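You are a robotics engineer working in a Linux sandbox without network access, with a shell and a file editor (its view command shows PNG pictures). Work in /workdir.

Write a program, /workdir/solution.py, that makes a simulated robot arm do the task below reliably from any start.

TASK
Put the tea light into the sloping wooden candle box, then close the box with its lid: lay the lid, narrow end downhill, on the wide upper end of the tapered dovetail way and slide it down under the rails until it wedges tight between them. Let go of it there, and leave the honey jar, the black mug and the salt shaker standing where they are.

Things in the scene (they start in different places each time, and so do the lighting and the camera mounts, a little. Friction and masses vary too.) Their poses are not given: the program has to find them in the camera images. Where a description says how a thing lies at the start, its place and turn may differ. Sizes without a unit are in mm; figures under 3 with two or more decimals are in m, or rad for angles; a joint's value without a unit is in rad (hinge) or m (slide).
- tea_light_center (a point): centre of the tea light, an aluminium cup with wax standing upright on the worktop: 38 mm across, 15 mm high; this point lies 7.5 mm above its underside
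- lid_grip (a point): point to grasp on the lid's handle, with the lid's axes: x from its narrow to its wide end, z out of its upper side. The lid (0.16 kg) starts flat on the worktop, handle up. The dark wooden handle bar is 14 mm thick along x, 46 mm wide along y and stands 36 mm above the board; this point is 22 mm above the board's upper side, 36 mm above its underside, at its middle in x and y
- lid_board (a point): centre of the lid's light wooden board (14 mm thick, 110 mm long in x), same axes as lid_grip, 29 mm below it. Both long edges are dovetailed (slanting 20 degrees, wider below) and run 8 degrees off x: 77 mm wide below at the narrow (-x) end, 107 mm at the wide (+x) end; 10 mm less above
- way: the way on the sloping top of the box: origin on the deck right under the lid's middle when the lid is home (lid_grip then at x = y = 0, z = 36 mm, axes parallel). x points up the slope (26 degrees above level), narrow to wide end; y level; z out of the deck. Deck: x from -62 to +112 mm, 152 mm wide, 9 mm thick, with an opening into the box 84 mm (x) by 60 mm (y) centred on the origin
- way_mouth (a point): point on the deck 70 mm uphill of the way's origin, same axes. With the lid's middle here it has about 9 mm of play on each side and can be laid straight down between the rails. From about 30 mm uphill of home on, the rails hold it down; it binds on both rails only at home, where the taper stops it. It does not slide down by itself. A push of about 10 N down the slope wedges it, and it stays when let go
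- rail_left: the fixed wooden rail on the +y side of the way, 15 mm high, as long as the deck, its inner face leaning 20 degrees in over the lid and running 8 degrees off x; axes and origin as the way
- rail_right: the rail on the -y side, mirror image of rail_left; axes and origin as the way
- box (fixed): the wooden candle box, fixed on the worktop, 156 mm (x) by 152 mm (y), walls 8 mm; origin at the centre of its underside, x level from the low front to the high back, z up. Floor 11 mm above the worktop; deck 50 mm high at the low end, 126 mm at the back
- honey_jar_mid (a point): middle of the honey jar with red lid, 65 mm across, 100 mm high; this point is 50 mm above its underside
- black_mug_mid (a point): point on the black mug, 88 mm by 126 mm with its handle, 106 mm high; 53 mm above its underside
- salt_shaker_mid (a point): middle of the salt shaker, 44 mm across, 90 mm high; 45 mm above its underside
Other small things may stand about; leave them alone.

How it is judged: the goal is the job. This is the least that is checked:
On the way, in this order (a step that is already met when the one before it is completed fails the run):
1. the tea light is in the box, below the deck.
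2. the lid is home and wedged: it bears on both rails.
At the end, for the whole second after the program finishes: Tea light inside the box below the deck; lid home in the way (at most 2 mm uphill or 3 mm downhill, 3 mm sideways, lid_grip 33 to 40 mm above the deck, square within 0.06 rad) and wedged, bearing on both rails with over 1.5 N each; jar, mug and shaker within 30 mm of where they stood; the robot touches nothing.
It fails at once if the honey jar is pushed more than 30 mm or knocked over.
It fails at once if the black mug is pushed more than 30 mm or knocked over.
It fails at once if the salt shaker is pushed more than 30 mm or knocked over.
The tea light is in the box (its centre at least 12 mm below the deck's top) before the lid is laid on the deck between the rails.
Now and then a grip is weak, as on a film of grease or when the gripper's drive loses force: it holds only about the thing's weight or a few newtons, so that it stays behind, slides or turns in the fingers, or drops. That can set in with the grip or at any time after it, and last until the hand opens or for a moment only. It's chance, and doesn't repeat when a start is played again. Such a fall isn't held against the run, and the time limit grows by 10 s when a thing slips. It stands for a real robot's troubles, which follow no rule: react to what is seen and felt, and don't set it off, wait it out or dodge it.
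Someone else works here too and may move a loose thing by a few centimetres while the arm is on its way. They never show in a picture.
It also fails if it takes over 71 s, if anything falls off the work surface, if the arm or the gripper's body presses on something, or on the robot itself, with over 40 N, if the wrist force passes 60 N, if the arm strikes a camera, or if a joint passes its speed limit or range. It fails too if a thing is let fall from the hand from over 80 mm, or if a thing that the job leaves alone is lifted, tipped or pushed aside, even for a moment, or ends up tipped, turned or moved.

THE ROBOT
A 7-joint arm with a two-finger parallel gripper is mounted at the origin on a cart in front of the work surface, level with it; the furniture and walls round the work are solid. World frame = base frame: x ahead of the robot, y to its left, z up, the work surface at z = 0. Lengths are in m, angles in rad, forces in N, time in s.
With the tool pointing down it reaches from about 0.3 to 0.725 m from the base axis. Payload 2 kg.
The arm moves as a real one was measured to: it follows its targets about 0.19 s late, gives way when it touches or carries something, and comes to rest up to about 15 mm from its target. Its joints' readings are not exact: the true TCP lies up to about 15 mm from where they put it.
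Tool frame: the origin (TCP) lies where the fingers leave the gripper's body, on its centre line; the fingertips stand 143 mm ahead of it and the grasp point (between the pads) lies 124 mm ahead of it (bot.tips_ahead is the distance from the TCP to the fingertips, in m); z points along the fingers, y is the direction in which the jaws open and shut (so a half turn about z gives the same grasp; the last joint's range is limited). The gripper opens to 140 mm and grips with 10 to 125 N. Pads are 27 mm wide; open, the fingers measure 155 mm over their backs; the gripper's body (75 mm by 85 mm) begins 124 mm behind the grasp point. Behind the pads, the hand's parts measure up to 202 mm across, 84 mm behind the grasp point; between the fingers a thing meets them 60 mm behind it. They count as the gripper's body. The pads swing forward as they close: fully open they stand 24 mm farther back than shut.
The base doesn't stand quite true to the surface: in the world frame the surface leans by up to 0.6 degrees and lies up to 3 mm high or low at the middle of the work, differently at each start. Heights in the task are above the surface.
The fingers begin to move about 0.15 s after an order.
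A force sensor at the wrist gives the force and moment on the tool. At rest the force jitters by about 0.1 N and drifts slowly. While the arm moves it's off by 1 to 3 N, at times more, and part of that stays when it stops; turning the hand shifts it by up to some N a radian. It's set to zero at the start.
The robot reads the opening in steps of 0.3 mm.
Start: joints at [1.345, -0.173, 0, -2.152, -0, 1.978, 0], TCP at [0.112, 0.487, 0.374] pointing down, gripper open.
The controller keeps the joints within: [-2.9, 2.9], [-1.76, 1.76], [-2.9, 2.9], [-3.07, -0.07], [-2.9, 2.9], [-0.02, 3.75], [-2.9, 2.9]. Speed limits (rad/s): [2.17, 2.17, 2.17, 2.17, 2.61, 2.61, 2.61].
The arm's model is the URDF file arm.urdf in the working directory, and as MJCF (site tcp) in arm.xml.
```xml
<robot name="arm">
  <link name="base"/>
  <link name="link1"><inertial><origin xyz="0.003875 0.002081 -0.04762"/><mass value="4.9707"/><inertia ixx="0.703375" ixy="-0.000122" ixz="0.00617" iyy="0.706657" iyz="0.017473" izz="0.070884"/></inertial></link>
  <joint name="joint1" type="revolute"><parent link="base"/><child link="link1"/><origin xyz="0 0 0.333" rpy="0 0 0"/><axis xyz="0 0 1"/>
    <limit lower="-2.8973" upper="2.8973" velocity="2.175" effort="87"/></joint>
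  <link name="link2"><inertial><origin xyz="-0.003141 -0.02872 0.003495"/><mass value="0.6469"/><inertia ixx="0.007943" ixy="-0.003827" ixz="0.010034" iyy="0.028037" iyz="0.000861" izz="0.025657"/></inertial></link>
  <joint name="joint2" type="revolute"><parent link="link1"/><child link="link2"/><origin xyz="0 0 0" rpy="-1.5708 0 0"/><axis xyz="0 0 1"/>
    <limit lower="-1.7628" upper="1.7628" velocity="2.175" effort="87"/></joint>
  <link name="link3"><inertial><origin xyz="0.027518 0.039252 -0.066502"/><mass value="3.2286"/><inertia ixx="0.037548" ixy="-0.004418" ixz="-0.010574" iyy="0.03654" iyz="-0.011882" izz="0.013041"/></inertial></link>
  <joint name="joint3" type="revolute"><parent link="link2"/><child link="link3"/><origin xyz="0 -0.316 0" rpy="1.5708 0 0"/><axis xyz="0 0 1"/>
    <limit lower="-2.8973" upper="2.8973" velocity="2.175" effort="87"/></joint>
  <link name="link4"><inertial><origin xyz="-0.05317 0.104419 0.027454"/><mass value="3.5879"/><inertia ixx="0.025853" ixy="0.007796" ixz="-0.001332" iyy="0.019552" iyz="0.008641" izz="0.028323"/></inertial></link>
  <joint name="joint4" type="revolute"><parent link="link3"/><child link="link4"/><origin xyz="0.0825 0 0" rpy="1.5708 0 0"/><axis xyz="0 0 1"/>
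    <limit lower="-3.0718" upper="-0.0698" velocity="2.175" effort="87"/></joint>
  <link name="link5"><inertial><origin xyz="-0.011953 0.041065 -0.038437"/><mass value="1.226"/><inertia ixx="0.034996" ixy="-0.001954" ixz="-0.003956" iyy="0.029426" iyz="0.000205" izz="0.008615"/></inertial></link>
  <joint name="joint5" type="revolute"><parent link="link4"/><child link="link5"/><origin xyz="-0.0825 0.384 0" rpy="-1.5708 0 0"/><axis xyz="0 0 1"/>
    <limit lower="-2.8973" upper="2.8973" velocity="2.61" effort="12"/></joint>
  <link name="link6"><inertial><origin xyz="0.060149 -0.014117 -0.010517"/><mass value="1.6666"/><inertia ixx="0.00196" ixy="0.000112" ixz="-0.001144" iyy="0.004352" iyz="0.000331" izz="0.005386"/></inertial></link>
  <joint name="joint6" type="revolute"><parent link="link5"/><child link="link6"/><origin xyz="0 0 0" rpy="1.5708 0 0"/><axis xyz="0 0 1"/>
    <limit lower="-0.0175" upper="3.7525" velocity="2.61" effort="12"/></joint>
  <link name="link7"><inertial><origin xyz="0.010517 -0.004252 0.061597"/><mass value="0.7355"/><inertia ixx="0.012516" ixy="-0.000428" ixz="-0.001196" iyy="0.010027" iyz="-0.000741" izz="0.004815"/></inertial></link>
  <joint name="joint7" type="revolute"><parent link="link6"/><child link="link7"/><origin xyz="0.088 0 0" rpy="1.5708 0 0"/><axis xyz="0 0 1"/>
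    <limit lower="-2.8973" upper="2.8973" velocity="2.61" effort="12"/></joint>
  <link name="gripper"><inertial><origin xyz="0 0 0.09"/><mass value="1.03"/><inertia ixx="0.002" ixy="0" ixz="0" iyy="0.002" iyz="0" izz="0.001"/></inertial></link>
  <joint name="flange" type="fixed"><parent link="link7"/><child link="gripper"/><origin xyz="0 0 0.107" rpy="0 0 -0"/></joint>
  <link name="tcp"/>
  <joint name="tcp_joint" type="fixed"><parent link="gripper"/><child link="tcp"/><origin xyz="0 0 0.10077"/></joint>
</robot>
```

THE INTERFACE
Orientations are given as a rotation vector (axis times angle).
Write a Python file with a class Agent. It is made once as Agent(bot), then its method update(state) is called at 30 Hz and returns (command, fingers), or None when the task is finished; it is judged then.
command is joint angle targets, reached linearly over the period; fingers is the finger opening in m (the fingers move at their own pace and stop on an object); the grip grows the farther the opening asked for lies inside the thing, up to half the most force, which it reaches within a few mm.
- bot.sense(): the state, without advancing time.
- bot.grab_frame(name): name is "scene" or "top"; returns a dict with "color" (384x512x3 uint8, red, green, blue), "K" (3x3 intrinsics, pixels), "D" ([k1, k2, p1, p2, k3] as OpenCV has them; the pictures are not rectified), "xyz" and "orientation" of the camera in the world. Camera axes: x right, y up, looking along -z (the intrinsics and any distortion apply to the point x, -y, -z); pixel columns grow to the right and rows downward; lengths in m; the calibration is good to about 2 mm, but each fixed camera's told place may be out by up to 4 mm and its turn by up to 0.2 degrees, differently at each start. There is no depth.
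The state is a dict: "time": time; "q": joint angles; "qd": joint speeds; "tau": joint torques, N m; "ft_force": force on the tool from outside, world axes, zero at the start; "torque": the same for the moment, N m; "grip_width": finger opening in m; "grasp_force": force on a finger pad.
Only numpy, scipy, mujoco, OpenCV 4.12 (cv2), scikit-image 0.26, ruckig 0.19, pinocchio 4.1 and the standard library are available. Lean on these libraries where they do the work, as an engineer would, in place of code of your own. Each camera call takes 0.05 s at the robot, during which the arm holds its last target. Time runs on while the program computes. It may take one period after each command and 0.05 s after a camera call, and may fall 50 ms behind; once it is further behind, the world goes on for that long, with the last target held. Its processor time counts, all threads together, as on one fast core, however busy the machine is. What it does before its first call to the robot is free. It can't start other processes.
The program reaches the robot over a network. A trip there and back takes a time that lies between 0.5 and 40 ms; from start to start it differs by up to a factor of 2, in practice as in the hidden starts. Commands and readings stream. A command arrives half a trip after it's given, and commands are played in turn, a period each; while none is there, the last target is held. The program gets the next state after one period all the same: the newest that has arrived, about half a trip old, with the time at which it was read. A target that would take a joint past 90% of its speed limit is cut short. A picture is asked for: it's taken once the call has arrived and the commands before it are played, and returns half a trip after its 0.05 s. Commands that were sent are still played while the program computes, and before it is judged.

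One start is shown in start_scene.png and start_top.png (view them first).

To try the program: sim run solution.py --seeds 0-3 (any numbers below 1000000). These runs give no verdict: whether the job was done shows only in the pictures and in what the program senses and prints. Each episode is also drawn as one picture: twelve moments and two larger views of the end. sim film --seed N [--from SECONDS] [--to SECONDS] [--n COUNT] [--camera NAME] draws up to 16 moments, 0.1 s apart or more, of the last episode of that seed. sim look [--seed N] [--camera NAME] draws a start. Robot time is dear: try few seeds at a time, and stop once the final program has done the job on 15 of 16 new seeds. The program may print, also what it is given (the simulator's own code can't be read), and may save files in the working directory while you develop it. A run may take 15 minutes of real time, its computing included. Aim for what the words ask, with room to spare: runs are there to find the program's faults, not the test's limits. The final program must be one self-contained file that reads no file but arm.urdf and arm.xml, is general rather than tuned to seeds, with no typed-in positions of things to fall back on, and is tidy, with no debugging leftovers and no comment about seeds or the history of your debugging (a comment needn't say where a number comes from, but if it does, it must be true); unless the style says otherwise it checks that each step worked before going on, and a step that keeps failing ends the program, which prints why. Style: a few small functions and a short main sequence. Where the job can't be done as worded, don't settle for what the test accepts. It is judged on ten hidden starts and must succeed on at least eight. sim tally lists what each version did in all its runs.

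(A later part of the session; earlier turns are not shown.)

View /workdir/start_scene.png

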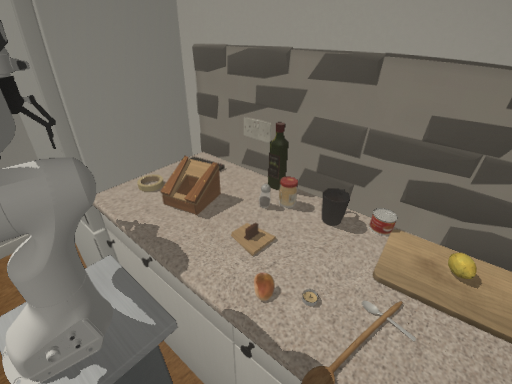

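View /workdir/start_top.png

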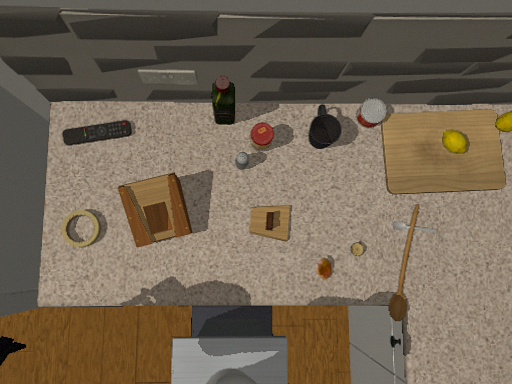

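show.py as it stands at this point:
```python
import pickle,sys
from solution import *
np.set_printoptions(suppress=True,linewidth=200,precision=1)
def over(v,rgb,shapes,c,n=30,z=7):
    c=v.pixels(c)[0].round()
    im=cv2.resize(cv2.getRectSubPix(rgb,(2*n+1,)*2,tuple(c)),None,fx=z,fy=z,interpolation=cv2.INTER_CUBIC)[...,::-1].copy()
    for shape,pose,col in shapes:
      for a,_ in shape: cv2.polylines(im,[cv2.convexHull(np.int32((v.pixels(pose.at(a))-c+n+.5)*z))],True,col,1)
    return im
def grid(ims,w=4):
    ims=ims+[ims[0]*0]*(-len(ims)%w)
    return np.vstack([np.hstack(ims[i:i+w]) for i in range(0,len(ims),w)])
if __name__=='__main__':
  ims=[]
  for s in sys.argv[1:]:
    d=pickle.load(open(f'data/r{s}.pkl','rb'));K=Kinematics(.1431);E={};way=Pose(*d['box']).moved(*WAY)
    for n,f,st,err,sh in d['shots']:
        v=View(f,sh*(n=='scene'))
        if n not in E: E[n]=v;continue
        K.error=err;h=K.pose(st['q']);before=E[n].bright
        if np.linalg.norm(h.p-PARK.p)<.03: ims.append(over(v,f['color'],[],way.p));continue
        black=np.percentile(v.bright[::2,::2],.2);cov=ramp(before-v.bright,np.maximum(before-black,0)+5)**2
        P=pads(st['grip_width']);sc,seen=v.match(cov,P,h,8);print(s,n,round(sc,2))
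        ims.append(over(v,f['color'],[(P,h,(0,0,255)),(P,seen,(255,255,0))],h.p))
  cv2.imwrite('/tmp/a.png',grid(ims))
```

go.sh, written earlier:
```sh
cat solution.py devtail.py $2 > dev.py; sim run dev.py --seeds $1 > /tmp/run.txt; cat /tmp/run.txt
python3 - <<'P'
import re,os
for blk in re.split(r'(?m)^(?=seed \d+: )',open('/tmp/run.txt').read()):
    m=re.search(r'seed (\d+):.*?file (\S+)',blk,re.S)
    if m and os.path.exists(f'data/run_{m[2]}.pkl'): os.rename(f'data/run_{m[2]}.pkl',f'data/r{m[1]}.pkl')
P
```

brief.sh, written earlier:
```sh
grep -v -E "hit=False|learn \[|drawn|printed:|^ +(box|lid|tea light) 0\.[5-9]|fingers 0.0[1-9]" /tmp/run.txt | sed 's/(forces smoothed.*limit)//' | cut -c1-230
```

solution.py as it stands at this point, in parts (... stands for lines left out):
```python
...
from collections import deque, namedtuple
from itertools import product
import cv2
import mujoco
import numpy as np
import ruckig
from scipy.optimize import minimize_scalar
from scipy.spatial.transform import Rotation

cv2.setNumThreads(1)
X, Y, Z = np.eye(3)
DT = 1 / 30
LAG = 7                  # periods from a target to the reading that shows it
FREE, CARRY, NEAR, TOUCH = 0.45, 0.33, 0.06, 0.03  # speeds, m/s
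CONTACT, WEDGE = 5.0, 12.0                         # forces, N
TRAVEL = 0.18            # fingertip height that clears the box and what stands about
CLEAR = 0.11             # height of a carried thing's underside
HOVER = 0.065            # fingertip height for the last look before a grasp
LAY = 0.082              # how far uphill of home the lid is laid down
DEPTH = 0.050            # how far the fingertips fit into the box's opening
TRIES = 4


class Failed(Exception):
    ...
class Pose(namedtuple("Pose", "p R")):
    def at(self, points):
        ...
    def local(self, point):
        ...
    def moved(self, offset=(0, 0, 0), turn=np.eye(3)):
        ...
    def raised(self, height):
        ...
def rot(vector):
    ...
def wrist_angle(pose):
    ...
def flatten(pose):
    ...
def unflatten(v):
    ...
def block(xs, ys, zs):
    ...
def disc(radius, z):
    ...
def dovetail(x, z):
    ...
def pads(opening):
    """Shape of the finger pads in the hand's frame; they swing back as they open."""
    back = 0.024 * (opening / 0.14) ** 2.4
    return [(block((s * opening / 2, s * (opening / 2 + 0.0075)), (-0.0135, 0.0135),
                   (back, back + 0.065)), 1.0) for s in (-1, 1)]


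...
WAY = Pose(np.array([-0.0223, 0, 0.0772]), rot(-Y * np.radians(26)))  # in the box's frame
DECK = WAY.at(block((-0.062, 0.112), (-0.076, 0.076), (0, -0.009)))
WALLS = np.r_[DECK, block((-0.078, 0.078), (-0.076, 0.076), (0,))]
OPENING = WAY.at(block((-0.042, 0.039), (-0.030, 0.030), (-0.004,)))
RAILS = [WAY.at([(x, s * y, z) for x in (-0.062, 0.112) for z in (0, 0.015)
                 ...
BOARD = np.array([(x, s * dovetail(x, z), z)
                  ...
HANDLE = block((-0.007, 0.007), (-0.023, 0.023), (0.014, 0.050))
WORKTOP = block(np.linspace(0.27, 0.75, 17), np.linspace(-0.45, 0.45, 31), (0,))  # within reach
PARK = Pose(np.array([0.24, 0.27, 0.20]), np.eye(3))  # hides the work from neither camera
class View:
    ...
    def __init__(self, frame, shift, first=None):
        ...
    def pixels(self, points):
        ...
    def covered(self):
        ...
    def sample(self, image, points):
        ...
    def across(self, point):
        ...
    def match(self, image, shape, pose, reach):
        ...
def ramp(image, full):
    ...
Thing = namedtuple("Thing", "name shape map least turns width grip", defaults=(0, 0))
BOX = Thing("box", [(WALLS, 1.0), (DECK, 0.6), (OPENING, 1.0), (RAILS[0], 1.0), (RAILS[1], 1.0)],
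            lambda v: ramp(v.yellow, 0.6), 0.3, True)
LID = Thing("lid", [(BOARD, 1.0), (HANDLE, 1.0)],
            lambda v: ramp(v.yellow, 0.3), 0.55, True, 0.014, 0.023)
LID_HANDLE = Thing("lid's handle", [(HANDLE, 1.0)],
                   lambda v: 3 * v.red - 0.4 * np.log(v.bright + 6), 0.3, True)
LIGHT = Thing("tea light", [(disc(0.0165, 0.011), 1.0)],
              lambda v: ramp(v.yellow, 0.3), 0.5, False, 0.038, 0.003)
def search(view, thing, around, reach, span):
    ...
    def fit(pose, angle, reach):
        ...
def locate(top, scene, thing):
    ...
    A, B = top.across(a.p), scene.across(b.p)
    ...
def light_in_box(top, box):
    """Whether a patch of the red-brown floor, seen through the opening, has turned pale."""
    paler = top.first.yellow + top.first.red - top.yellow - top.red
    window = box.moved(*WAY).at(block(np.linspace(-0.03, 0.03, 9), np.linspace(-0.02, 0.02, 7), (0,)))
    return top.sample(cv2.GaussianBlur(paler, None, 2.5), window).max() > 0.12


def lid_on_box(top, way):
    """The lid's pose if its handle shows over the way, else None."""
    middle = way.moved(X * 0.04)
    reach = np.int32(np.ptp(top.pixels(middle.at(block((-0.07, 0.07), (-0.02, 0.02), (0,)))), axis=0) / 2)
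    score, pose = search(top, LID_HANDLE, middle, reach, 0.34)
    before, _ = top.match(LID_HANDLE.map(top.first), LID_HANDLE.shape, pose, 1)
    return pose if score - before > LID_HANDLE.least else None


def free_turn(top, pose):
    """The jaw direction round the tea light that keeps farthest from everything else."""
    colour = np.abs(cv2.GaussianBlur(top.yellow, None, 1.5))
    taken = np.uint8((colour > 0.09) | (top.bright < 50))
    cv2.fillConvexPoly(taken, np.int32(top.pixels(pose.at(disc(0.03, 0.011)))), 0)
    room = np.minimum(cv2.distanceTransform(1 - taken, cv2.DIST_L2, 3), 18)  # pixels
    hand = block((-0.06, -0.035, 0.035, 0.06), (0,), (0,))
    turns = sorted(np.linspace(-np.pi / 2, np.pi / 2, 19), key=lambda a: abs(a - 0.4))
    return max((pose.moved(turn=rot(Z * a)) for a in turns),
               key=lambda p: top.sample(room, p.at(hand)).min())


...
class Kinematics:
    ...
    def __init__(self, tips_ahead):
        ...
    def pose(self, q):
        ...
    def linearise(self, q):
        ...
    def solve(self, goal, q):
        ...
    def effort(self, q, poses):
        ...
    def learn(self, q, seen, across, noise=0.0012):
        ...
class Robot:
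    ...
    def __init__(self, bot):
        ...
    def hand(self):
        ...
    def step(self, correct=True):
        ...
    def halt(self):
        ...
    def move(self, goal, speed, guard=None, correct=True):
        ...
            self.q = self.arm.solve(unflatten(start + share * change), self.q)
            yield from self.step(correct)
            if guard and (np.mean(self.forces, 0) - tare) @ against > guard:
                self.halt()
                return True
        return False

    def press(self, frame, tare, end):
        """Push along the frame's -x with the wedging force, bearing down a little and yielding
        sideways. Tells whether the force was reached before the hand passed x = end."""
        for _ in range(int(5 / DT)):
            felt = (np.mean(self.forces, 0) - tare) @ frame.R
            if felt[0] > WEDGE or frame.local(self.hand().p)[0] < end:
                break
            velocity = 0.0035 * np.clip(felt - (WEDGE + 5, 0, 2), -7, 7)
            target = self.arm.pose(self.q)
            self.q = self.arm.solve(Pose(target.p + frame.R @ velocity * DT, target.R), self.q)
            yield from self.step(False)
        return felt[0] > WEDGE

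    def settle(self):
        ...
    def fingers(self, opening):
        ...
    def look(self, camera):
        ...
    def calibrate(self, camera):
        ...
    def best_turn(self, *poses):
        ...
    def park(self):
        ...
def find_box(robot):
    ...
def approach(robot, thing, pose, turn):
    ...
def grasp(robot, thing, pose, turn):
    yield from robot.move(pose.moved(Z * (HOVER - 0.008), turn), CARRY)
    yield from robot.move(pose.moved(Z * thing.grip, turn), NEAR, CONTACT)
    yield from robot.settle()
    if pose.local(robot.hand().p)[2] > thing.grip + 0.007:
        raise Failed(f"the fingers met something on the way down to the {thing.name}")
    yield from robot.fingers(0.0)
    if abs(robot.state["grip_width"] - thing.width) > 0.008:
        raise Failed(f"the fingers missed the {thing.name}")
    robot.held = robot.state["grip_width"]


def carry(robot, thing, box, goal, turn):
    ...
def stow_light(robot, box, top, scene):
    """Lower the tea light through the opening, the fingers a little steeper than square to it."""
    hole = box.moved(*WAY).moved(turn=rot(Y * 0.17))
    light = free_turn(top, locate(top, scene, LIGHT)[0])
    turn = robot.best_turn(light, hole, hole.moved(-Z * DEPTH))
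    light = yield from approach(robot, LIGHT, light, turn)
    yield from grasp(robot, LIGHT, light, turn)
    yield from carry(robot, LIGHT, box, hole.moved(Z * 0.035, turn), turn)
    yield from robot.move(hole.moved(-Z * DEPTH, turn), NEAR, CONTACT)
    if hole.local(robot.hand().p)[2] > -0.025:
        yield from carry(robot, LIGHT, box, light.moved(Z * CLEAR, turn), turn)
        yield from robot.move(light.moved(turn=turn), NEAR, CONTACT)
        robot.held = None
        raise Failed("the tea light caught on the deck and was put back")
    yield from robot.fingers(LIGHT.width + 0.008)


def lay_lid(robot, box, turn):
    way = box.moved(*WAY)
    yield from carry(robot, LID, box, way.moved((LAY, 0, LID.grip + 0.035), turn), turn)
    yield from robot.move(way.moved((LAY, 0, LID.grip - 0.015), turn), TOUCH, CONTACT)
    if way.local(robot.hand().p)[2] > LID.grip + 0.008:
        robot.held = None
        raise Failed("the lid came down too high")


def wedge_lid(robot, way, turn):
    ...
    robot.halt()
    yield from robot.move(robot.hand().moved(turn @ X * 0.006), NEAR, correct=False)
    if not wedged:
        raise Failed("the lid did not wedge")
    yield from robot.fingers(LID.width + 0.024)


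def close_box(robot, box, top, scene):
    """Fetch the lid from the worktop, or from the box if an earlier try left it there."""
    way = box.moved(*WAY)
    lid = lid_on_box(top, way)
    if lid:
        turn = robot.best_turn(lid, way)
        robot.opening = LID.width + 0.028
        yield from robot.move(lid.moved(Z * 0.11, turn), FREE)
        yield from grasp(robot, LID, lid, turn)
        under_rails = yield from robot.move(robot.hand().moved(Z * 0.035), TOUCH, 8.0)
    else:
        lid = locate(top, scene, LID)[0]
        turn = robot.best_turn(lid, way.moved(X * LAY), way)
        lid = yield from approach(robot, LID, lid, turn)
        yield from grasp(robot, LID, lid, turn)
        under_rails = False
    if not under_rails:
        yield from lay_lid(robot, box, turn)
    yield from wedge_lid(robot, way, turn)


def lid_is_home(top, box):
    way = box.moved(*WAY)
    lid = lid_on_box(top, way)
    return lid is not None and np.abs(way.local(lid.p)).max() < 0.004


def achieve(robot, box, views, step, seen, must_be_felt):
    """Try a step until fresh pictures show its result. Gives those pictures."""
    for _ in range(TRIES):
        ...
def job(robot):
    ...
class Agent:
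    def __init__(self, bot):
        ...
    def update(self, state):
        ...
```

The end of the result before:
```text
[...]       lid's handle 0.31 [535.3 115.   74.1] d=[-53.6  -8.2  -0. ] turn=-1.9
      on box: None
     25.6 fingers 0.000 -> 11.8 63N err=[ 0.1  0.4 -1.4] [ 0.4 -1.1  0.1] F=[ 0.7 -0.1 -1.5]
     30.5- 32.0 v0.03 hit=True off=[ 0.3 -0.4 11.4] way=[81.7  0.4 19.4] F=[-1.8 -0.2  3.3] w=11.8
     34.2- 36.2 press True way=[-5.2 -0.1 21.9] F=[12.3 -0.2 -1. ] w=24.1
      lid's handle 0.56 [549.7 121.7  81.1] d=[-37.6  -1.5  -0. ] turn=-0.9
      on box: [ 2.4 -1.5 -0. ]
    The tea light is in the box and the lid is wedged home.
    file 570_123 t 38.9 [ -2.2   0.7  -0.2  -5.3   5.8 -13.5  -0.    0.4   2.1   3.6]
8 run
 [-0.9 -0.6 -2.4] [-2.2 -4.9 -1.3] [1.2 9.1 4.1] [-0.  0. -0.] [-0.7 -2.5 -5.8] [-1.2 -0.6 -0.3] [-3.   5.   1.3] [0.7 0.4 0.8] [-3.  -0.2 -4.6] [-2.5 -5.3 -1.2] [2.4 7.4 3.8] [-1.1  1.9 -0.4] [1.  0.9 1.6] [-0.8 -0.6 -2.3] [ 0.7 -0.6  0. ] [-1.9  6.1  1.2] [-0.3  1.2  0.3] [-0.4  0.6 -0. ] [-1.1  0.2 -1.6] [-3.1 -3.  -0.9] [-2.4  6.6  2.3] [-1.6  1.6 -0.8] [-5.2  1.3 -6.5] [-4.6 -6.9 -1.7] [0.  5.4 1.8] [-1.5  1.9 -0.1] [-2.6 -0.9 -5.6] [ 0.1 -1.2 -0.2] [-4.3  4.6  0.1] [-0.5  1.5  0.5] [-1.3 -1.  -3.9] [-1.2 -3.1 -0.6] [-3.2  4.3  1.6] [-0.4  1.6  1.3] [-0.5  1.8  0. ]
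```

```bash
cd /workdir; cat > exp2.py <<'E'

def job(robot):
    box,top,scene=yield from find_box(robot)
    for thing,zt in((LIGHT,0),(LID,.014)):
        pose=locate(top,scene,thing)[0]
        if thing is LIGHT: pose=free_turn(top,pose)
        turn=robot.best_turn(pose)
        pose=yield from approach(robot,thing,pose,turn)
        yield from robot.move(pose.moved(Z*(zt+.016),turn),NEAR)
        yield from robot.move(pose.moved(Z*(zt-.015),turn),.012,3.)
        back=pads(robot.opening)[0][0][:,2].min()
        print('TOUCH',thing.name,'pad tips above surface',round((pose.local(robot.hand().p)[2]+back-zt)*1e3,1))
        yield from robot.move(robot.hand().raised(.15),CARRY)
        az=np.arctan2(pose.p[1],pose.p[0])
        robot.opening=.06
        yield from robot.move(Pose(np.r_[.58*np.cos(az),.58*np.sin(az),.15],rot(Z*az)@rot(-Y*.6)@rot(-Z*np.pi/2)),CARRY)
        yield from robot.settle()
        A=0;b=0
        for c in('top','scene'):
            v=robot.look(c);sc,seen=v.match(v.covered(),pads(.06),robot.hand(),8);a=v.across(seen.p);A=A+a;b=b+a@seen.p
        print('STEREO',(np.linalg.solve(A,b)-robot.hand().p)*1e3)
E
bash go.sh 9 exp2.py | grep -E "seed|TOUCH|STEREO|learn|Giv"; for s in 1 6 12; do bash go.sh $s exp2.py | grep -E "ran|TOUCH|STEREO|learn|Giv"; done
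```

```text
seed 9: ran (23.81 s, 0.29 s of it while the program computed)
      learn [-0.8 -0.6 -2.3]
      learn [ 0.7 -0.6  0. ]
      learn [-1.9  6.1  1.2]
      learn [-0.3  1.2  0.3]
    TOUCH tea light pad tips above surface 8.5
    STEREO [ 1.2 -1.1 -4.3]
      learn [-0.4  0.6 -0. ]
    TOUCH lid pad tips above surface 5.2
    STEREO [ 0.7 -0.2 -1.3]
seed 9 drawn, picture: /workdir/pics/film_43_9.png
seed 1: ran (22.65 s, 0.29 s of it while the program computed)
      learn [-9.2  4.9 -5.7]
      learn [-1.2 -2.4 -0.5]
      learn [-2.6  4.1  0.6]
    TOUCH tea light pad tips above surface 1.2
    STEREO [-1.1 -2.7  0.6]
      learn [-1.   0.9 -0.7]
    TOUCH lid pad tips above surface 2.7
    STEREO [-3.  -2.8 -0. ]
seed 6: ran (22.81 s, 0.25 s of it while the program computed)
      learn [-0.9 -0.6 -2.4]
      learn [-2.2 -4.9 -1.3]
      learn [1.2 9.1 4.1]
    TOUCH tea light pad tips above surface 2.8
    STEREO [-1.  -1.2 -0.6]
      learn [-0.4 -0.3 -0.6]
    TOUCH lid pad tips above surface 1.0
    STEREO [-0.9 -2.   1.1]
seed 12: ran (21.67 s, 0.25 s of it while the program computed)
      learn [-2.6 -0.9 -5.6]
      learn [ 0.1 -1.2 -0.2]
      learn [-4.3  4.6  0.1]
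    TOUCH tea light pad tips above surface 4.4
    STEREO [-0.7 -0.6 -0.4]
      learn [0.3 1.2 1.1]
    TOUCH lid pad tips above surface 3.7
    STEREO [-2.2 -1.4 -0.8]
```

```bash
cd /workdir; python3 - <<'E'
s=open('solution.py').read()
s=s.replace('''    """Shape of the finger pads in the hand's frame; they swing back as they open."""
    back = 0.024''','''    """Shape of the finger pads in the hand's frame. They swing back as they open, and their
    outline in a picture ends about 3 mm short of where they touch."""
    back = 0.003 + 0.024''')
s=s.replace("0.45, 0.33, 0.06, 0.03  # speeds, m/s\nCONTACT, WEDGE = 5.0, 12.0 ","0.45, 0.33, 0.06, 0.015  # speeds, m/s\nCONTACT, WEDGE = 5.0, 12.0  ")
s=s.replace("HOVER = 0.065 ","HOVER = 0.09  ")
s=s.replace('''    def press(self''','''    def feel(self, goal, margin):
        """Lower the hand onto the goal until it touches, slowly over the last margin."""
        if not (yield from self.move(goal.moved(Z * margin), NEAR, CONTACT)):
            yield from self.move(goal, TOUCH, CONTACT)

    def press(self''')
s=s.replace('''    yield from robot.move(pose.moved(Z * (HOVER - 0.008), turn), CARRY)
    yield from robot.move(pose.moved(Z * thing.grip, turn), NEAR, CONTACT)
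''','''    yield from robot.move(pose.moved(Z * (thing.grip + 0.045), turn), CARRY)
    yield from robot.feel(pose.moved(Z * thing.grip, turn), 0.006)
''')
s=s.replace("        yield from robot.move(light.moved(turn=turn), NEAR, CONTACT)","        yield from robot.feel(light.moved(turn=turn), 0.015)")
s=s.replace("    yield from robot.move(way.moved((LAY, 0, LID.grip - 0.015), turn), TOUCH, CONTACT)","    yield from robot.feel(way.moved((LAY, 0, LID.grip - 0.015), turn), 0.024)")
s=s.replace("robot.hand().moved(Z * 0.035), TOUCH, 8.0)","robot.hand().moved(Z * 0.035), NEAR / 2, 8.0)")
a=s.index('def lid_on_box(');b=s.index('def free_turn(')
s=s[:a]+'''def lid_on_box(top, way):
    """The lid's pose if its handle shows over the way, else None."""
    middle = way.moved(X * 0.04)
    region = top.pixels(middle.at(block((-0.07, 0.07), (-0.02, 0.02), (0,))))
    score, pose = search(top, LID_HANDLE, middle, np.int32(np.ptp(region, axis=0) / 2), 0.34)
    return pose if score > LID_HANDLE.least else None


'''+s[b:]
a=s.index('def close_box(');b=s.index('def lid_is_home(')
s=s[:a]+'''def close_box(robot, box, top, scene):
    """Fetch the lid from the worktop, or from the box if an earlier try left it there."""
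    way = box.moved(*WAY)
    try:
        lid = locate(top, scene, LID)[0]
    except Failed:
        lid = lid_on_box(top, way)
        if lid is None:
            raise
        turn = robot.best_turn(lid, way)
        robot.opening = LID.width + 0.028
        yield from robot.move(lid.moved(Z * 0.11, turn), FREE)
        yield from grasp(robot, LID, lid, turn)
        under_rails = yield from robot.move(robot.hand().moved(Z * 0.035), NEAR / 2, 8.0)
    else:
        turn = robot.best_turn(lid, way.moved(X * LAY), way)
        lid = yield from approach(robot, LID, lid, turn)
        yield from grasp(robot, LID, lid, turn)
        under_rails = False
    if not under_rails:
        yield from lay_lid(robot, box, turn)
    yield from wedge_lid(robot, way, turn)


'''+s[b:]
s=s.replace(".max() < 0.004",".max() < 0.005")
open('solution.py','w').write(s)
E
cat > drop.py <<'E'

_A2=Agent
class Agent(_A2):
    """dev only: opens the fingers once per thing, at a set place along the carry"""
    done=set();n=0
    def update(s,st):
        r=super().update(st);ro=s.robot
        if r is None: return r
        if ro.held and s.n==0:
            k='tea' if ro.held>.025 else 'lid';h=ro.hand().p;l=DEV['way'].local(h)
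            if k not in s.done and k in WHEN and WHEN[k](h,l):
                s.done.add(k);s.n=10;s.w=ro.held+.009;print('DROP',k,round(st['time'],1),h*1e3,l*1e3)
        if s.n: s.n-=1;return r[0],s.w
        return r
E
(cat drop.py; echo "WHEN={'tea':lambda h,l:abs(l[1])<.25 and h[2]>.1}") > d1.py
(cat drop.py; echo "WHEN={'lid':lambda h,l:abs(l[1])<.25 and h[2]>.12}") > d2.py
(cat drop.py; echo "WHEN={'lid':lambda h,l:abs(l[1])<.02 and l[0]>.02}") > d3.py
bash go.sh 14-16 d1.py >/dev/null; bash brief.sh;  bash go.sh 17-18 d2.py >/dev/null; bash brief.sh; bash go.sh 19-20 d3.py >/dev/null; bash brief.sh
```

```text
seed 14: ran (49.28 s, 0.27 s of it while the program computed)
  peaks : {'wrist_N': 7.44, 'joint_speed': 0.61}
      tea light 0.30 [ 572.9 -235.     0.5] d=[-1.2 -0.6  0. ] turn=0.0
     10.3 fingers 0.000 -> 32.6 63N err=[ 0.6 -1.1 -0.1] [-2.4 -0.8 -0. ] F=[-0.2  0.6 -0.2]
    DROP tea 12.2 [503.6 -13.7 113.2] [ -63.6 -249.1   70.1]
    stow_light: it slipped from the fingers.
      tea light 0.28 [490.5   1.6   1.2] d=[ -10.3 -115.3    0. ] turn=0.0
      tea light 0.28 [521.4 -20.9   1.2] d=[ 26.5 -27.4   0. ] turn=0.0
      tea light 0.33 [490.5   1.6   1.2] d=[-26.5  27.4   0. ] turn=0.0
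      tea light 0.28 [521.4 -20.9   1.2] d=[ 26.5 -27.4   0. ] turn=0.0
    stow_light: the tea light keeps moving.
      tea light 0.27 [490.5   1.6   1.2] d=[ -10.3 -115.3    0. ] turn=0.0
      tea light 0.28 [524.5 -22.5   1.2] d=[ 29.3 -29.6   0. ] turn=0.0
      tea light 0.29 [555.9 -47.6   1.2] d=[ 26.6 -30.2   0. ] turn=0.0
      tea light 0.25 [525.6 -26.    1.2] d=[-26.1  26.5   0. ] turn=0.0
    stow_light: the tea light keeps moving.
      tea light 0.27 [490.5   1.6   1.2] d=[ -10.3 -115.3    0. ] turn=0.0
      tea light 0.28 [524.5 -22.5   1.2] d=[ 29.3 -29.6   0. ] turn=0.0
      tea light 0.29 [555.9 -47.6   1.2] d=[ 26.6 -30.2   0. ] turn=0.0
      tea light 0.25 [555.4 -49.2   1.2] d=[-0.8 -1.4  0. ] turn=0.0
     43.0- 44.0 v0.06 hit=True off=[ 2.2  0.2 -0.7] way=[ -77.3 -299.3  -38.6] F=[0.5 0.7 4.3] w=66.0
     44.9 fingers 0.000 -> 0.0 3N err=[-0.7 -0.   0.5] [-0.1  1.5  0.4] F=[-1.4 -0.1  5. ]
    stow_light: the fingers missed the tea light.
    Giving up: stow_light failed 4 times.
    file 527_258 t 47.8 [ -0.9   1.5   1.4  -3.9  11.3 -12.1   0.   -3.4   4.2  -0.5]
seed 15: ran (19.95 s, 0.18 s of it while the program computed)
  peaks : {'wrist_N': 5.14, 'joint_speed': 0.48}
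     10.5 fingers 0.000 -> 32.9 63N err=[ 0.5  0.2 -0.2] [-0.  -1.2 -0.2] F=[-0.2 -0.4  0.7]
    DROP tea 12.3 [411.1 -41.2 108.7] [ -52.1 -244.    59.9]
    stow_light: it slipped from the fingers.
      tea light 0.34 [ 505.2 -124.5    0. ] d=[  -4.8 -124.5    0. ] turn=0.0
    stow_light: the tea light is not to be seen on the worktop.
      tea light 0.34 [ 505.2 -124.5    0. ] d=[  -4.8 -124.5    0. ] turn=0.0
    stow_light: the tea light is not to be seen on the worktop.
      tea light 0.34 [ 505.2 -124.5    0. ] d=[  -4.8 -124.5    0. ] turn=0.0
    stow_light: the tea light is not to be seen on the worktop.
    Giving up: stow_light failed 4 times.
    file 537_189 t 18.5 [ -2.3   3.2  -2.2  -5.6  -0.9 -10.    0.   -0.5   4.4  -0.1]
seed 16: ran (20.86 s, 0.18 s of it while the program computed)
  peaks : {'wrist_N': 6.04, 'joint_speed': 0.55}; upsets: ['tea_light was moved 20 mm at 4.5 s']
     11.7 fingers 0.000 -> 32.9 63N err=[ 1.  -0.2 -0.5] [-0.7 -2.7 -0. ] F=[-0.   0.9  0.1]
    DROP tea 13.2 [ 570.3 -103.3  112.1] [ -20.3 -249.7   39.8]
    stow_light: it slipped from the fingers.
      tea light 0.41 [ 323.1 -270.7    0. ] d=[-186.9 -270.7    0. ] turn=0.0
    stow_light: the tea light is not to be seen on the worktop.
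      tea light 0.41 [ 323.1 -270.7    0. ] d=[-186.9 -270.7    0. ] turn=0.0
    stow_light: the tea light is not to be seen on the worktop.
      tea light 0.42 [ 323.1 -270.7    0. ] d=[-186.9 -270.7    0. ] turn=0.0
    stow_light: the tea light is not to be seen on the worktop.
    Giving up: stow_light failed 4 times.
    file 617_149 t 19.4 [ -3.2  -0.7  -1.7  -7.5   6.9 -13.7  -0.   -1.    0.5   3.1]
3 run
seed 17: ran (60.18 s, 0.43 s of it while the program computed)
  peaks : {'wrist_N': 12.0, 'joint_speed': 0.71}
      box 0.47 [515.8 254.6   0. ] d=[  5.8 254.6   0. ] turn=2.8
      tea light 0.48 [ 451.2 -219.8    4. ] d=[ 0.5 -0.5  0. ] turn=0.0
     10.4 fingers 0.000 -> 37.4 1N err=[ 0.7  0.  -0.2] [-0.3 -1.9 -0.1] F=[ 0.1 -0.7  0.5]
    stow_light: it slipped from the fingers.
      tea light 0.47 [ 454.3 -218.1    2.6] d=[1.2 0.3 0. ] turn=0.0
     20.9 fingers 0.000 -> 33.1 62N err=[ 1.4 -0.3  0.1] [-0.9 -3.3 -0.1] F=[-0.4 -0.7  2.6]
     37.3 fingers 0.000 -> 11.5 61N err=[-0.6  0.5  1. ] [ 0.5 -0.8  0.1] F=[-0.5  0.1  1.8]
    DROP lid 38.7 [444.4   6.4 129.8] [ -35.  -242.6   65.5]
      lid's handle 0.29 [481.4 243.1  80.7] d=[-52.7  -8.1   0. ] turn=2.9
      on box: None
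    close_box: it slipped from the fingers.
     47.1 fingers 0.000 -> 11.5 61N err=[ 0.  -0.3  0.3] [-0.1  0.3 -0.2] F=[-0.5 -0.3  1.8]
     51.2- 51.9 v0.015 hit=True off=[ 1.1  0.2 21.1] way=[83.1  0.2 29.1] F=[-2.3 -0.3  6.1] w=10.5
     54.1- 56.1 press True way=[-5.1 -0.3 21.2] F=[12.1 -0.7  0.1] w=24.1
      lid's handle 0.49 [494.3 250.5  87.1] d=[-38.   -1.3   0. ] turn=0.7
      on box: [ 2.  -1.3  0. ]
    The tea light is in the box and the lid is wedged home.
    file 515_253 t 58.7 [ -0.3  -2.4  -1.8  -6.5   4.5 -14.8  -0.   -2.8   2.3   2.6]
seed 18: ran (52.41 s, 0.48 s of it while the program computed)
  peaks : {'wrist_N': 12.3, 'joint_speed': 0.73}; upsets: ['tea_light was moved 35 mm at 5.1 s']
      tea light 0.28 [ 519.2 -337.4   -6.5] d=[36.7  4.   0. ] turn=0.0
      tea light 0.37 [ 517.5 -338.2   -6.5] d=[-1.9 -0.2  0. ] turn=0.0
     11.9 fingers 0.000 -> 32.9 63N err=[ 0.8 -1.  -0.5] [-2.8 -1.7 -0.1] F=[ 0.2 -0.7  1.8]
      lid 0.41 [491.   -0.1  -3.4] d=[ 0.  -1.4 -0. ] turn=-0.5
     28.0 fingers 0.000 -> 11.5 62N err=[ 0.2 -0.7  0. ] [-0.6  0.3 -0. ] F=[-0.  -0.1  1. ]
    DROP lid 28.8 [501.8   3.6 122.3] [  19.4 -178.5   42. ]
      lid's handle 0.31 [507.3 177.9  69.7] d=[-54.6  -4.6   0. ] turn=-0.5
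      on box: [-14.6  -4.6   0. ]
    close_box: it slipped from the fingers.
      lid 0.41 [476.6   5.7  -3.4] d=[-1.  -1.2  0. ] turn=-0.1
     38.2 fingers 0.000 -> 11.5 62N err=[-0.3 -0.2  0.2] [-0.4  0.7  0.4] F=[-0.2  0.   0.2]
     42.9- 44.0 v0.015 hit=True off=[-0.1  0.9 14.8] way=[81.9  0.9 22.8] F=[-1.7 -0.1  4.4] w=11.5
     46.2- 48.3 press True way=[-6.2 -0.2 21.6] F=[12.2 -0.6  0.3] w=24.1
      lid's handle 0.97 [521.7 178.5  76.6] d=[-38.8  -2.5   0. ] turn=0.3
      on box: [ 1.2 -2.5  0. ]
    The tea light is in the box and the lid is wedged home.
    file 543_179 t 50.9 [ -1.3   5.4  -2.4  -0.4   1.4 -14.8  -0.   -1.1   5.6  -2.8]
2 run
seed 19: ran (62.86 s, 0.57 s of it while the program computed)
  peaks : {'wrist_N': 14.92, 'joint_speed': 0.71}
     10.7 fingers 0.000 -> 33.1 64N err=[ 0.3 -0.9 -0.2] [-2.1 -0.7  0.4] F=[-1.8 -1.1  3.2]
     27.4 fingers 0.000 -> 12.8 32N err=[-0.5  0.   1.1] [ 0.8 -0.3 -0.1] F=[ 0.6 -0.1 -0.3]
      lid's handle 0.30 [607.1 230.9  92. ] d=[-0.7 -6.9 -0. ] turn=4.5
      on box: None
    close_box: it slipped from the fingers.
     37.0 fingers 0.000 -> 11.5 63N err=[-0.5 -0.2  0. ] [-0.2  1.4 -0.1] F=[-0.5  0.2  0.3]
    DROP lid 39.8 [555.6 232.3 154.4] [ 20.6 -11.8  78.5]
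      lid's handle 0.50 [573.8 239.7  75.4] d=[-38.6  -2.2  -0. ] turn=0.3
      on box: [ 1.4 -2.2 -0. ]
    close_box: it slipped from the fingers.
      lid 0.43 [663.5 281.8   0. ] d=[153.5 281.8   0. ] turn=91.0
      lid's handle 0.50 [573.8 239.7  75.4] d=[-38.6  -2.2  -0. ] turn=0.3
      on box: [ 1.4 -2.2 -0. ]
     47.2 fingers 0.000 -> 13.1 26N err=[-1.3  0.2 -0.3] [-1.9  1.8  0.6] F=[-0.9  0.5 -0.7]
      lid's handle 0.50 [573.8 239.7  75.4] d=[-38.6  -2.2  -0. ] turn=0.2
      on box: [ 1.4 -2.2  0. ]
    close_box: it slipped from the fingers.
      lid 0.43 [663.5 281.8   0. ] d=[153.5 281.8   0. ] turn=91.1
      lid's handle 0.50 [573.8 239.7  75.4] d=[-38.6  -2.2  -0. ] turn=0.2
      on box: [ 1.4 -2.2  0. ]
     55.2 fingers 0.000 -> 11.3 63N err=[-1.4 -0.2 -0.3] [-2.7  2.2  0.7] F=[-4.7 -1.   2.3]
     55.2- 55.7 v0.03 hit=True off=[  0.1   0.1 -34.8] way=[-1.5 -0.8 23.3] F=[-2.2  1.4 -7.2] w=11.3
     56.7- 58.6 press True way=[-6.7 -1.  20.1] F=[12.1 -0.9  0.4] w=24.1
      lid's handle 0.50 [573.8 239.7  75.4] d=[-38.6  -2.2  -0. ] turn=-0.1
      on box: [ 1.4 -2.2 -0. ]
    The tea light is in the box and the lid is wedged home.
    file 595_239 t 61.4 [  1.1   4.7   0.2  -3.9   1.7 -10.4  -0.    1.1   3.7  -4. ]
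seed 20: ran (46.79 s, 0.4 s of it while the program computed)
  peaks : {'wrist_N': 12.91, 'joint_speed': 0.75}; upsets: ['tea_light was moved 26 mm at 4.8 s']
     11.9 fingers 0.000 -> 32.4 62N err=[ 0.5 -1.  -0. ] [-2.5 -1.3 -0.1] F=[ 0.3 -0.9  1. ]
     27.5 fingers 0.000 -> 11.3 62N err=[-0.3 -0.5 -0.1] [-1.4  0.8  0.2] F=[-0.  -0.2  1.9]
    DROP lid 31.1 [603.5  92.9 157.7] [24.5 -6.9 70.3]
      lid's handle 0.85 [611.9 100.5  84. ] d=[-39.3  -0.5  -0. ] turn=0.3
      on box: [ 0.7 -0.5 -0. ]
    close_box: it slipped from the fingers.
      lid 0.37 [684.4 154.7   0. ] d=[174.4 154.7   0. ] turn=4.4
      lid's handle 0.85 [611.9 100.5  84. ] d=[-39.3  -0.5  -0. ] turn=0.3
      on box: [ 0.7 -0.5 -0. ]
     38.8 fingers 0.000 -> 11.3 62N err=[ 0.6  0.3 -0.7] [ 0.5 -1.8  0.1] F=[-1.4 -2.6  0.8]
     38.8- 39.3 v0.03 hit=True off=[ -0.1  -0.  -34.9] way=[-0.5 -0.6 22.6] F=[ 0.7 -2.3 -8.5] w=11.3
     40.2- 42.4 press True way=[-5.4  0.  19.1] F=[12.  -0.2 -3.3] w=24.1
      lid's handle 0.86 [611.9 100.5  84. ] d=[-39.3  -0.5   0. ] turn=0.0
      on box: [ 0.7 -0.5  0. ]
    The tea light is in the box and the lid is wedged home.
    file 633_104 t 45.3 [-2.2 -0.4 -1.9 -9.3  7.8 -8.  -0.  -0.3 -0.3  3.1]
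2 run
```

```bash
cd /workdir; cat > t7.py <<'E'
from show import *
ims=[]
for s,idx in ((14,[4,5,6,7,8]),(15,[5,6]),(16,[6,7])):
    d=pickle.load(open(f'data/r{s}.pkl','rb'))
    print([(n,round(st['time'],1)) for n,f,st,e,sh in d['shots']])
    for i in idx:
        n,f,st,e,sh=d['shots'][i];im=f['color'][110:330,130:390] if n=='scene' else f['color'][100:320,90:350]
        ims.append(cv2.resize(im[...,::-1],None,fx=2.5,fy=2.5,interpolation=cv2.INTER_CUBIC))
cv2.imwrite('/tmp/a.png',grid(ims,3))
for s,a,b in ((19,26.8,29),(19,46.6,48.5),(17,10,11.5),(17,46.8,52)):
    d=pickle.load(open(f'data/r{s}.pkl','rb'));print(s)
    for st,q,r,h,g in d['log'][::3 if b<52 else 8]:
        if a<st['time']<b: print(round(st['time'],1),round(h[0][2]*1e3,1),round(st['grip_width']*1e3,1),round(st['grasp_force'],1),st['ft_force'],round(r[1],3))
E
python3 t7.py
```

View /tmp/a.png

```text
[('top', 0.1), ('scene', 0.1), ('scene', 3.1), ('top', 3.2), ('scene', 6.7), ('top', 15.0), ('scene', 15.1), ('scene', 17.9), ('scene', 19.6), ('scene', 20.9), ('scene', 22.4), ('top', 25.0), ('scene', 25.0), ('scene', 27.8), ('scene', 29.5), ('scene', 30.9), ('scene', 32.3), ('top', 35.1), ('scene', 35.1), ('scene', 37.9), ('scene', 39.6), ('scene', 41.0), ('scene', 42.5), ('top', 47.9), ('scene', 47.9)]
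[('top', 0.1), ('scene', 0.1), ('scene', 3.3), ('top', 3.4), ('scene', 7.1), ('top', 15.0), ('scene', 15.1), ('top', 16.4), ('scene', 16.5), ('top', 17.6), ('scene', 17.7), ('top', 18.6), ('scene', 18.6)]
[('top', 0.1), ('scene', 0.1), ('scene', 3.4), ('top', 3.5), ('scene', 7.0), ('scene', 8.3), ('top', 16.2), ('scene', 16.2), ('top', 17.4), ('scene', 17.5), ('top', 18.5), ('scene', 18.6), ('top', 19.5), ('scene', 19.6)]
19
26.9 14.8 41.9 0.0 [ 0.3  0.3 -0.3] 0.023
27.0 14.7 33.6 0.0 [-0.   0.  -0.1] 0.011
27.1 14.7 22.3 0.0 [ 0.1 -0.3 -0.1] 0.0
27.2 15.0 12.0 48.9 [ 0.7 -0.5  0.1] 0.0
27.3 15.0 11.5 62.8 [-0.8 -0.   1.6] 0.0
27.4 15.0 11.5 62.8 [-0.5  0.   1. ] 0.0
27.5 14.9 13.8 6.6 [-0.1 -0.1  0.1] 0.0
27.6 14.9 13.8 5.4 [ 0.2 -0.2 -0.1] 0.0
27.7 15.0 13.8 5.4 [ 0.7 -0.2 -0.8] 0.0
27.8 17.6 13.8 5.1 [-0.8 -0.4 -2.1] 0.0
27.9 30.3 13.8 4.0 [-0.5 -0.8 -3.3] 0.0
28.0 57.5 2.0 0.0 [ 0.8  0.2 -1.1] 0.002
28.1 91.6 0.0 0.0 [ 0.  -0.9  2.4] 0.011
28.2 106.1 2.8 0.0 [-0.7 -0.1  4.3] 0.014
28.3 94.3 11.8 0.0 [ 0.3 -0.1  0.7] 0.014
28.4 79.4 14.1 0.0 [-0.6 -0.3 -0.9] 0.014
28.5 70.6 14.1 0.0 [-0.   0.2 -0.8] 0.014
28.6 66.9 14.1 0.0 [ 0.1 -0.1  0.2] 0.014
28.7 62.7 14.1 0.0 [ 0.4 -0.3 -0. ] 0.014
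28.8 60.5 14.1 0.0 [-0.8 -0.1 -1.5] 0.014
28.9 66.8 14.1 0.0 [-0.3  1.2 -3. ] 0.014
19
46.7 95.6 40.9 0.0 [-0.1  0.2  0. ] 0.019
46.8 95.5 29.9 0.0 [-0.1  0.2  0.1] 0.008
46.9 95.5 18.6 0.8 [-0.5  0.2  0.3] 0.0
47.0 94.8 11.3 64.4 [-8.  -1.3  8.8] 0.0
47.1 94.8 11.3 63.5 [-5.7 -1.1  3.4] 0.0
47.2 94.8 13.1 26.4 [-0.9  0.5 -0.7] 0.0
47.3 94.8 13.8 7.5 [-0.6  0.6 -0.7] 0.0
47.4 94.8 14.1 7.2 [-1.4  0.8 -0.3] 0.0
47.5 94.7 14.1 7.2 [-1.5  0.4 -0.3] 0.0
47.6 94.9 14.1 7.2 [-2.8  0.2 -2. ] 0.0
47.7 95.4 14.1 7.2 [-4.4  0.5 -2.8] 0.0
47.8 97.1 14.1 7.2 [-4.4  0.6 -3.2] 0.0
47.9 101.2 14.1 7.2 [-3.8  0.7 -2.6] 0.0
48.0 106.7 14.1 6.4 [-4.7  0.1 -2.3] 0.0
48.1 112.1 14.1 4.5 [-3.9  0.7 -2. ] 0.0
48.2 115.8 13.6 6.7 [-4.   0.5 -2.1] 0.0
48.3 117.8 13.3 7.0 [-3.6  0.9 -1.9] 0.0
48.4 120.2 4.5 0.0 [ 0.5  0.1 -0.3] 0.005
48.5 126.7 0.0 0.0 [-0.2 -0.1  1.2] 0.017
17
10.1 7.5 33.1 62.9 [ 0.3 -0.5  1. ] 0.0
10.2 7.5 33.9 48.4 [ 0.1 -1.   0.3] 0.0
10.3 7.4 37.1 1.5 [ 0.1 -0.2  0.2] 0.0
10.4 7.4 37.4 1.0 [ 0.1 -0.7  0.5] 0.0
10.5 7.4 37.4 1.0 [ 0.1 -0.4  0.2] 0.0
10.6 7.4 37.4 1.0 [ 0.2 -0.4  0.3] 0.0
10.7 7.6 37.4 1.0 [-0.2 -0.4 -0.4] 0.0
10.8 12.2 37.4 0.9 [ 0.1 -0.2 -2.1] 0.0
10.9 29.0 31.6 0.0 [-0.5  0.2 -2.3] 0.032
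11.0 58.0 0.5 0.0 [0.4 0.4 2.5] 0.041
11.1 72.8 8.0 0.0 [ 0.7 -0.2  5. ] 0.044
11.2 63.2 32.9 0.0 [-0.2 -0.3  0.6] 0.044
11.3 50.1 43.7 0.0 [-0.5 -0.4 -1. ] 0.044
11.4 42.0 43.7 0.0 [-0.1 -1.1 -1. ] 0.044
11.5 38.3 43.7 0.0 [ 0.2 -0.5  1.2] 0.044
17
47.0 28.2 11.5 61.3 [-0.2 -0.2  1.4] 0.0
47.3 28.3 11.5 61.3 [-0.4 -0.3  1.9] 0.0
47.6 36.0 11.5 61.0 [-1.   0.1 -4.7] 0.0
47.9 107.7 11.5 60.9 [0.3 0.1 1.4] 0.0
48.1 137.5 11.5 60.9 [ 0.2 -0.1 -0.4] 0.0
48.4 127.8 11.5 60.9 [-0.4 -1.8 -3.3] 0.0
48.6 141.2 11.5 60.9 [-0.1  3.3 -0.7] 0.0
48.9 136.8 11.5 61.0 [ 0.4  0.5 -2.2] 0.0
49.2 143.5 11.5 60.9 [-1.4 -0.8 -2.2] 0.0
49.5 162.8 11.5 60.9 [-0.2  1.1 -1.6] 0.0
49.7 163.7 11.5 60.9 [ 0.6  0.8 -2.3] 0.0
50.0 167.0 10.5 67.4 [-0.4  0.5 -1.5] 0.0
50.2 174.5 10.5 67.4 [-0.1 -0.  -1.7] 0.0
50.5 174.3 10.5 67.4 [ 0.2  0.3 -1.7] 0.0
50.8 168.0 10.5 67.4 [-0.4  0.4 -1.2] 0.0
51.0 147.7 10.5 67.4 [ 0.  -0.2 -2.8] 0.0
51.3 154.1 10.5 67.4 [ 0.2  0.8 -1.2] 0.0
51.6 150.4 10.5 67.4 [ 0.1  0.4 -1.6] 0.0
51.9 148.9 10.5 67.9 [-3.2  0.3  2.8] 0.0
```

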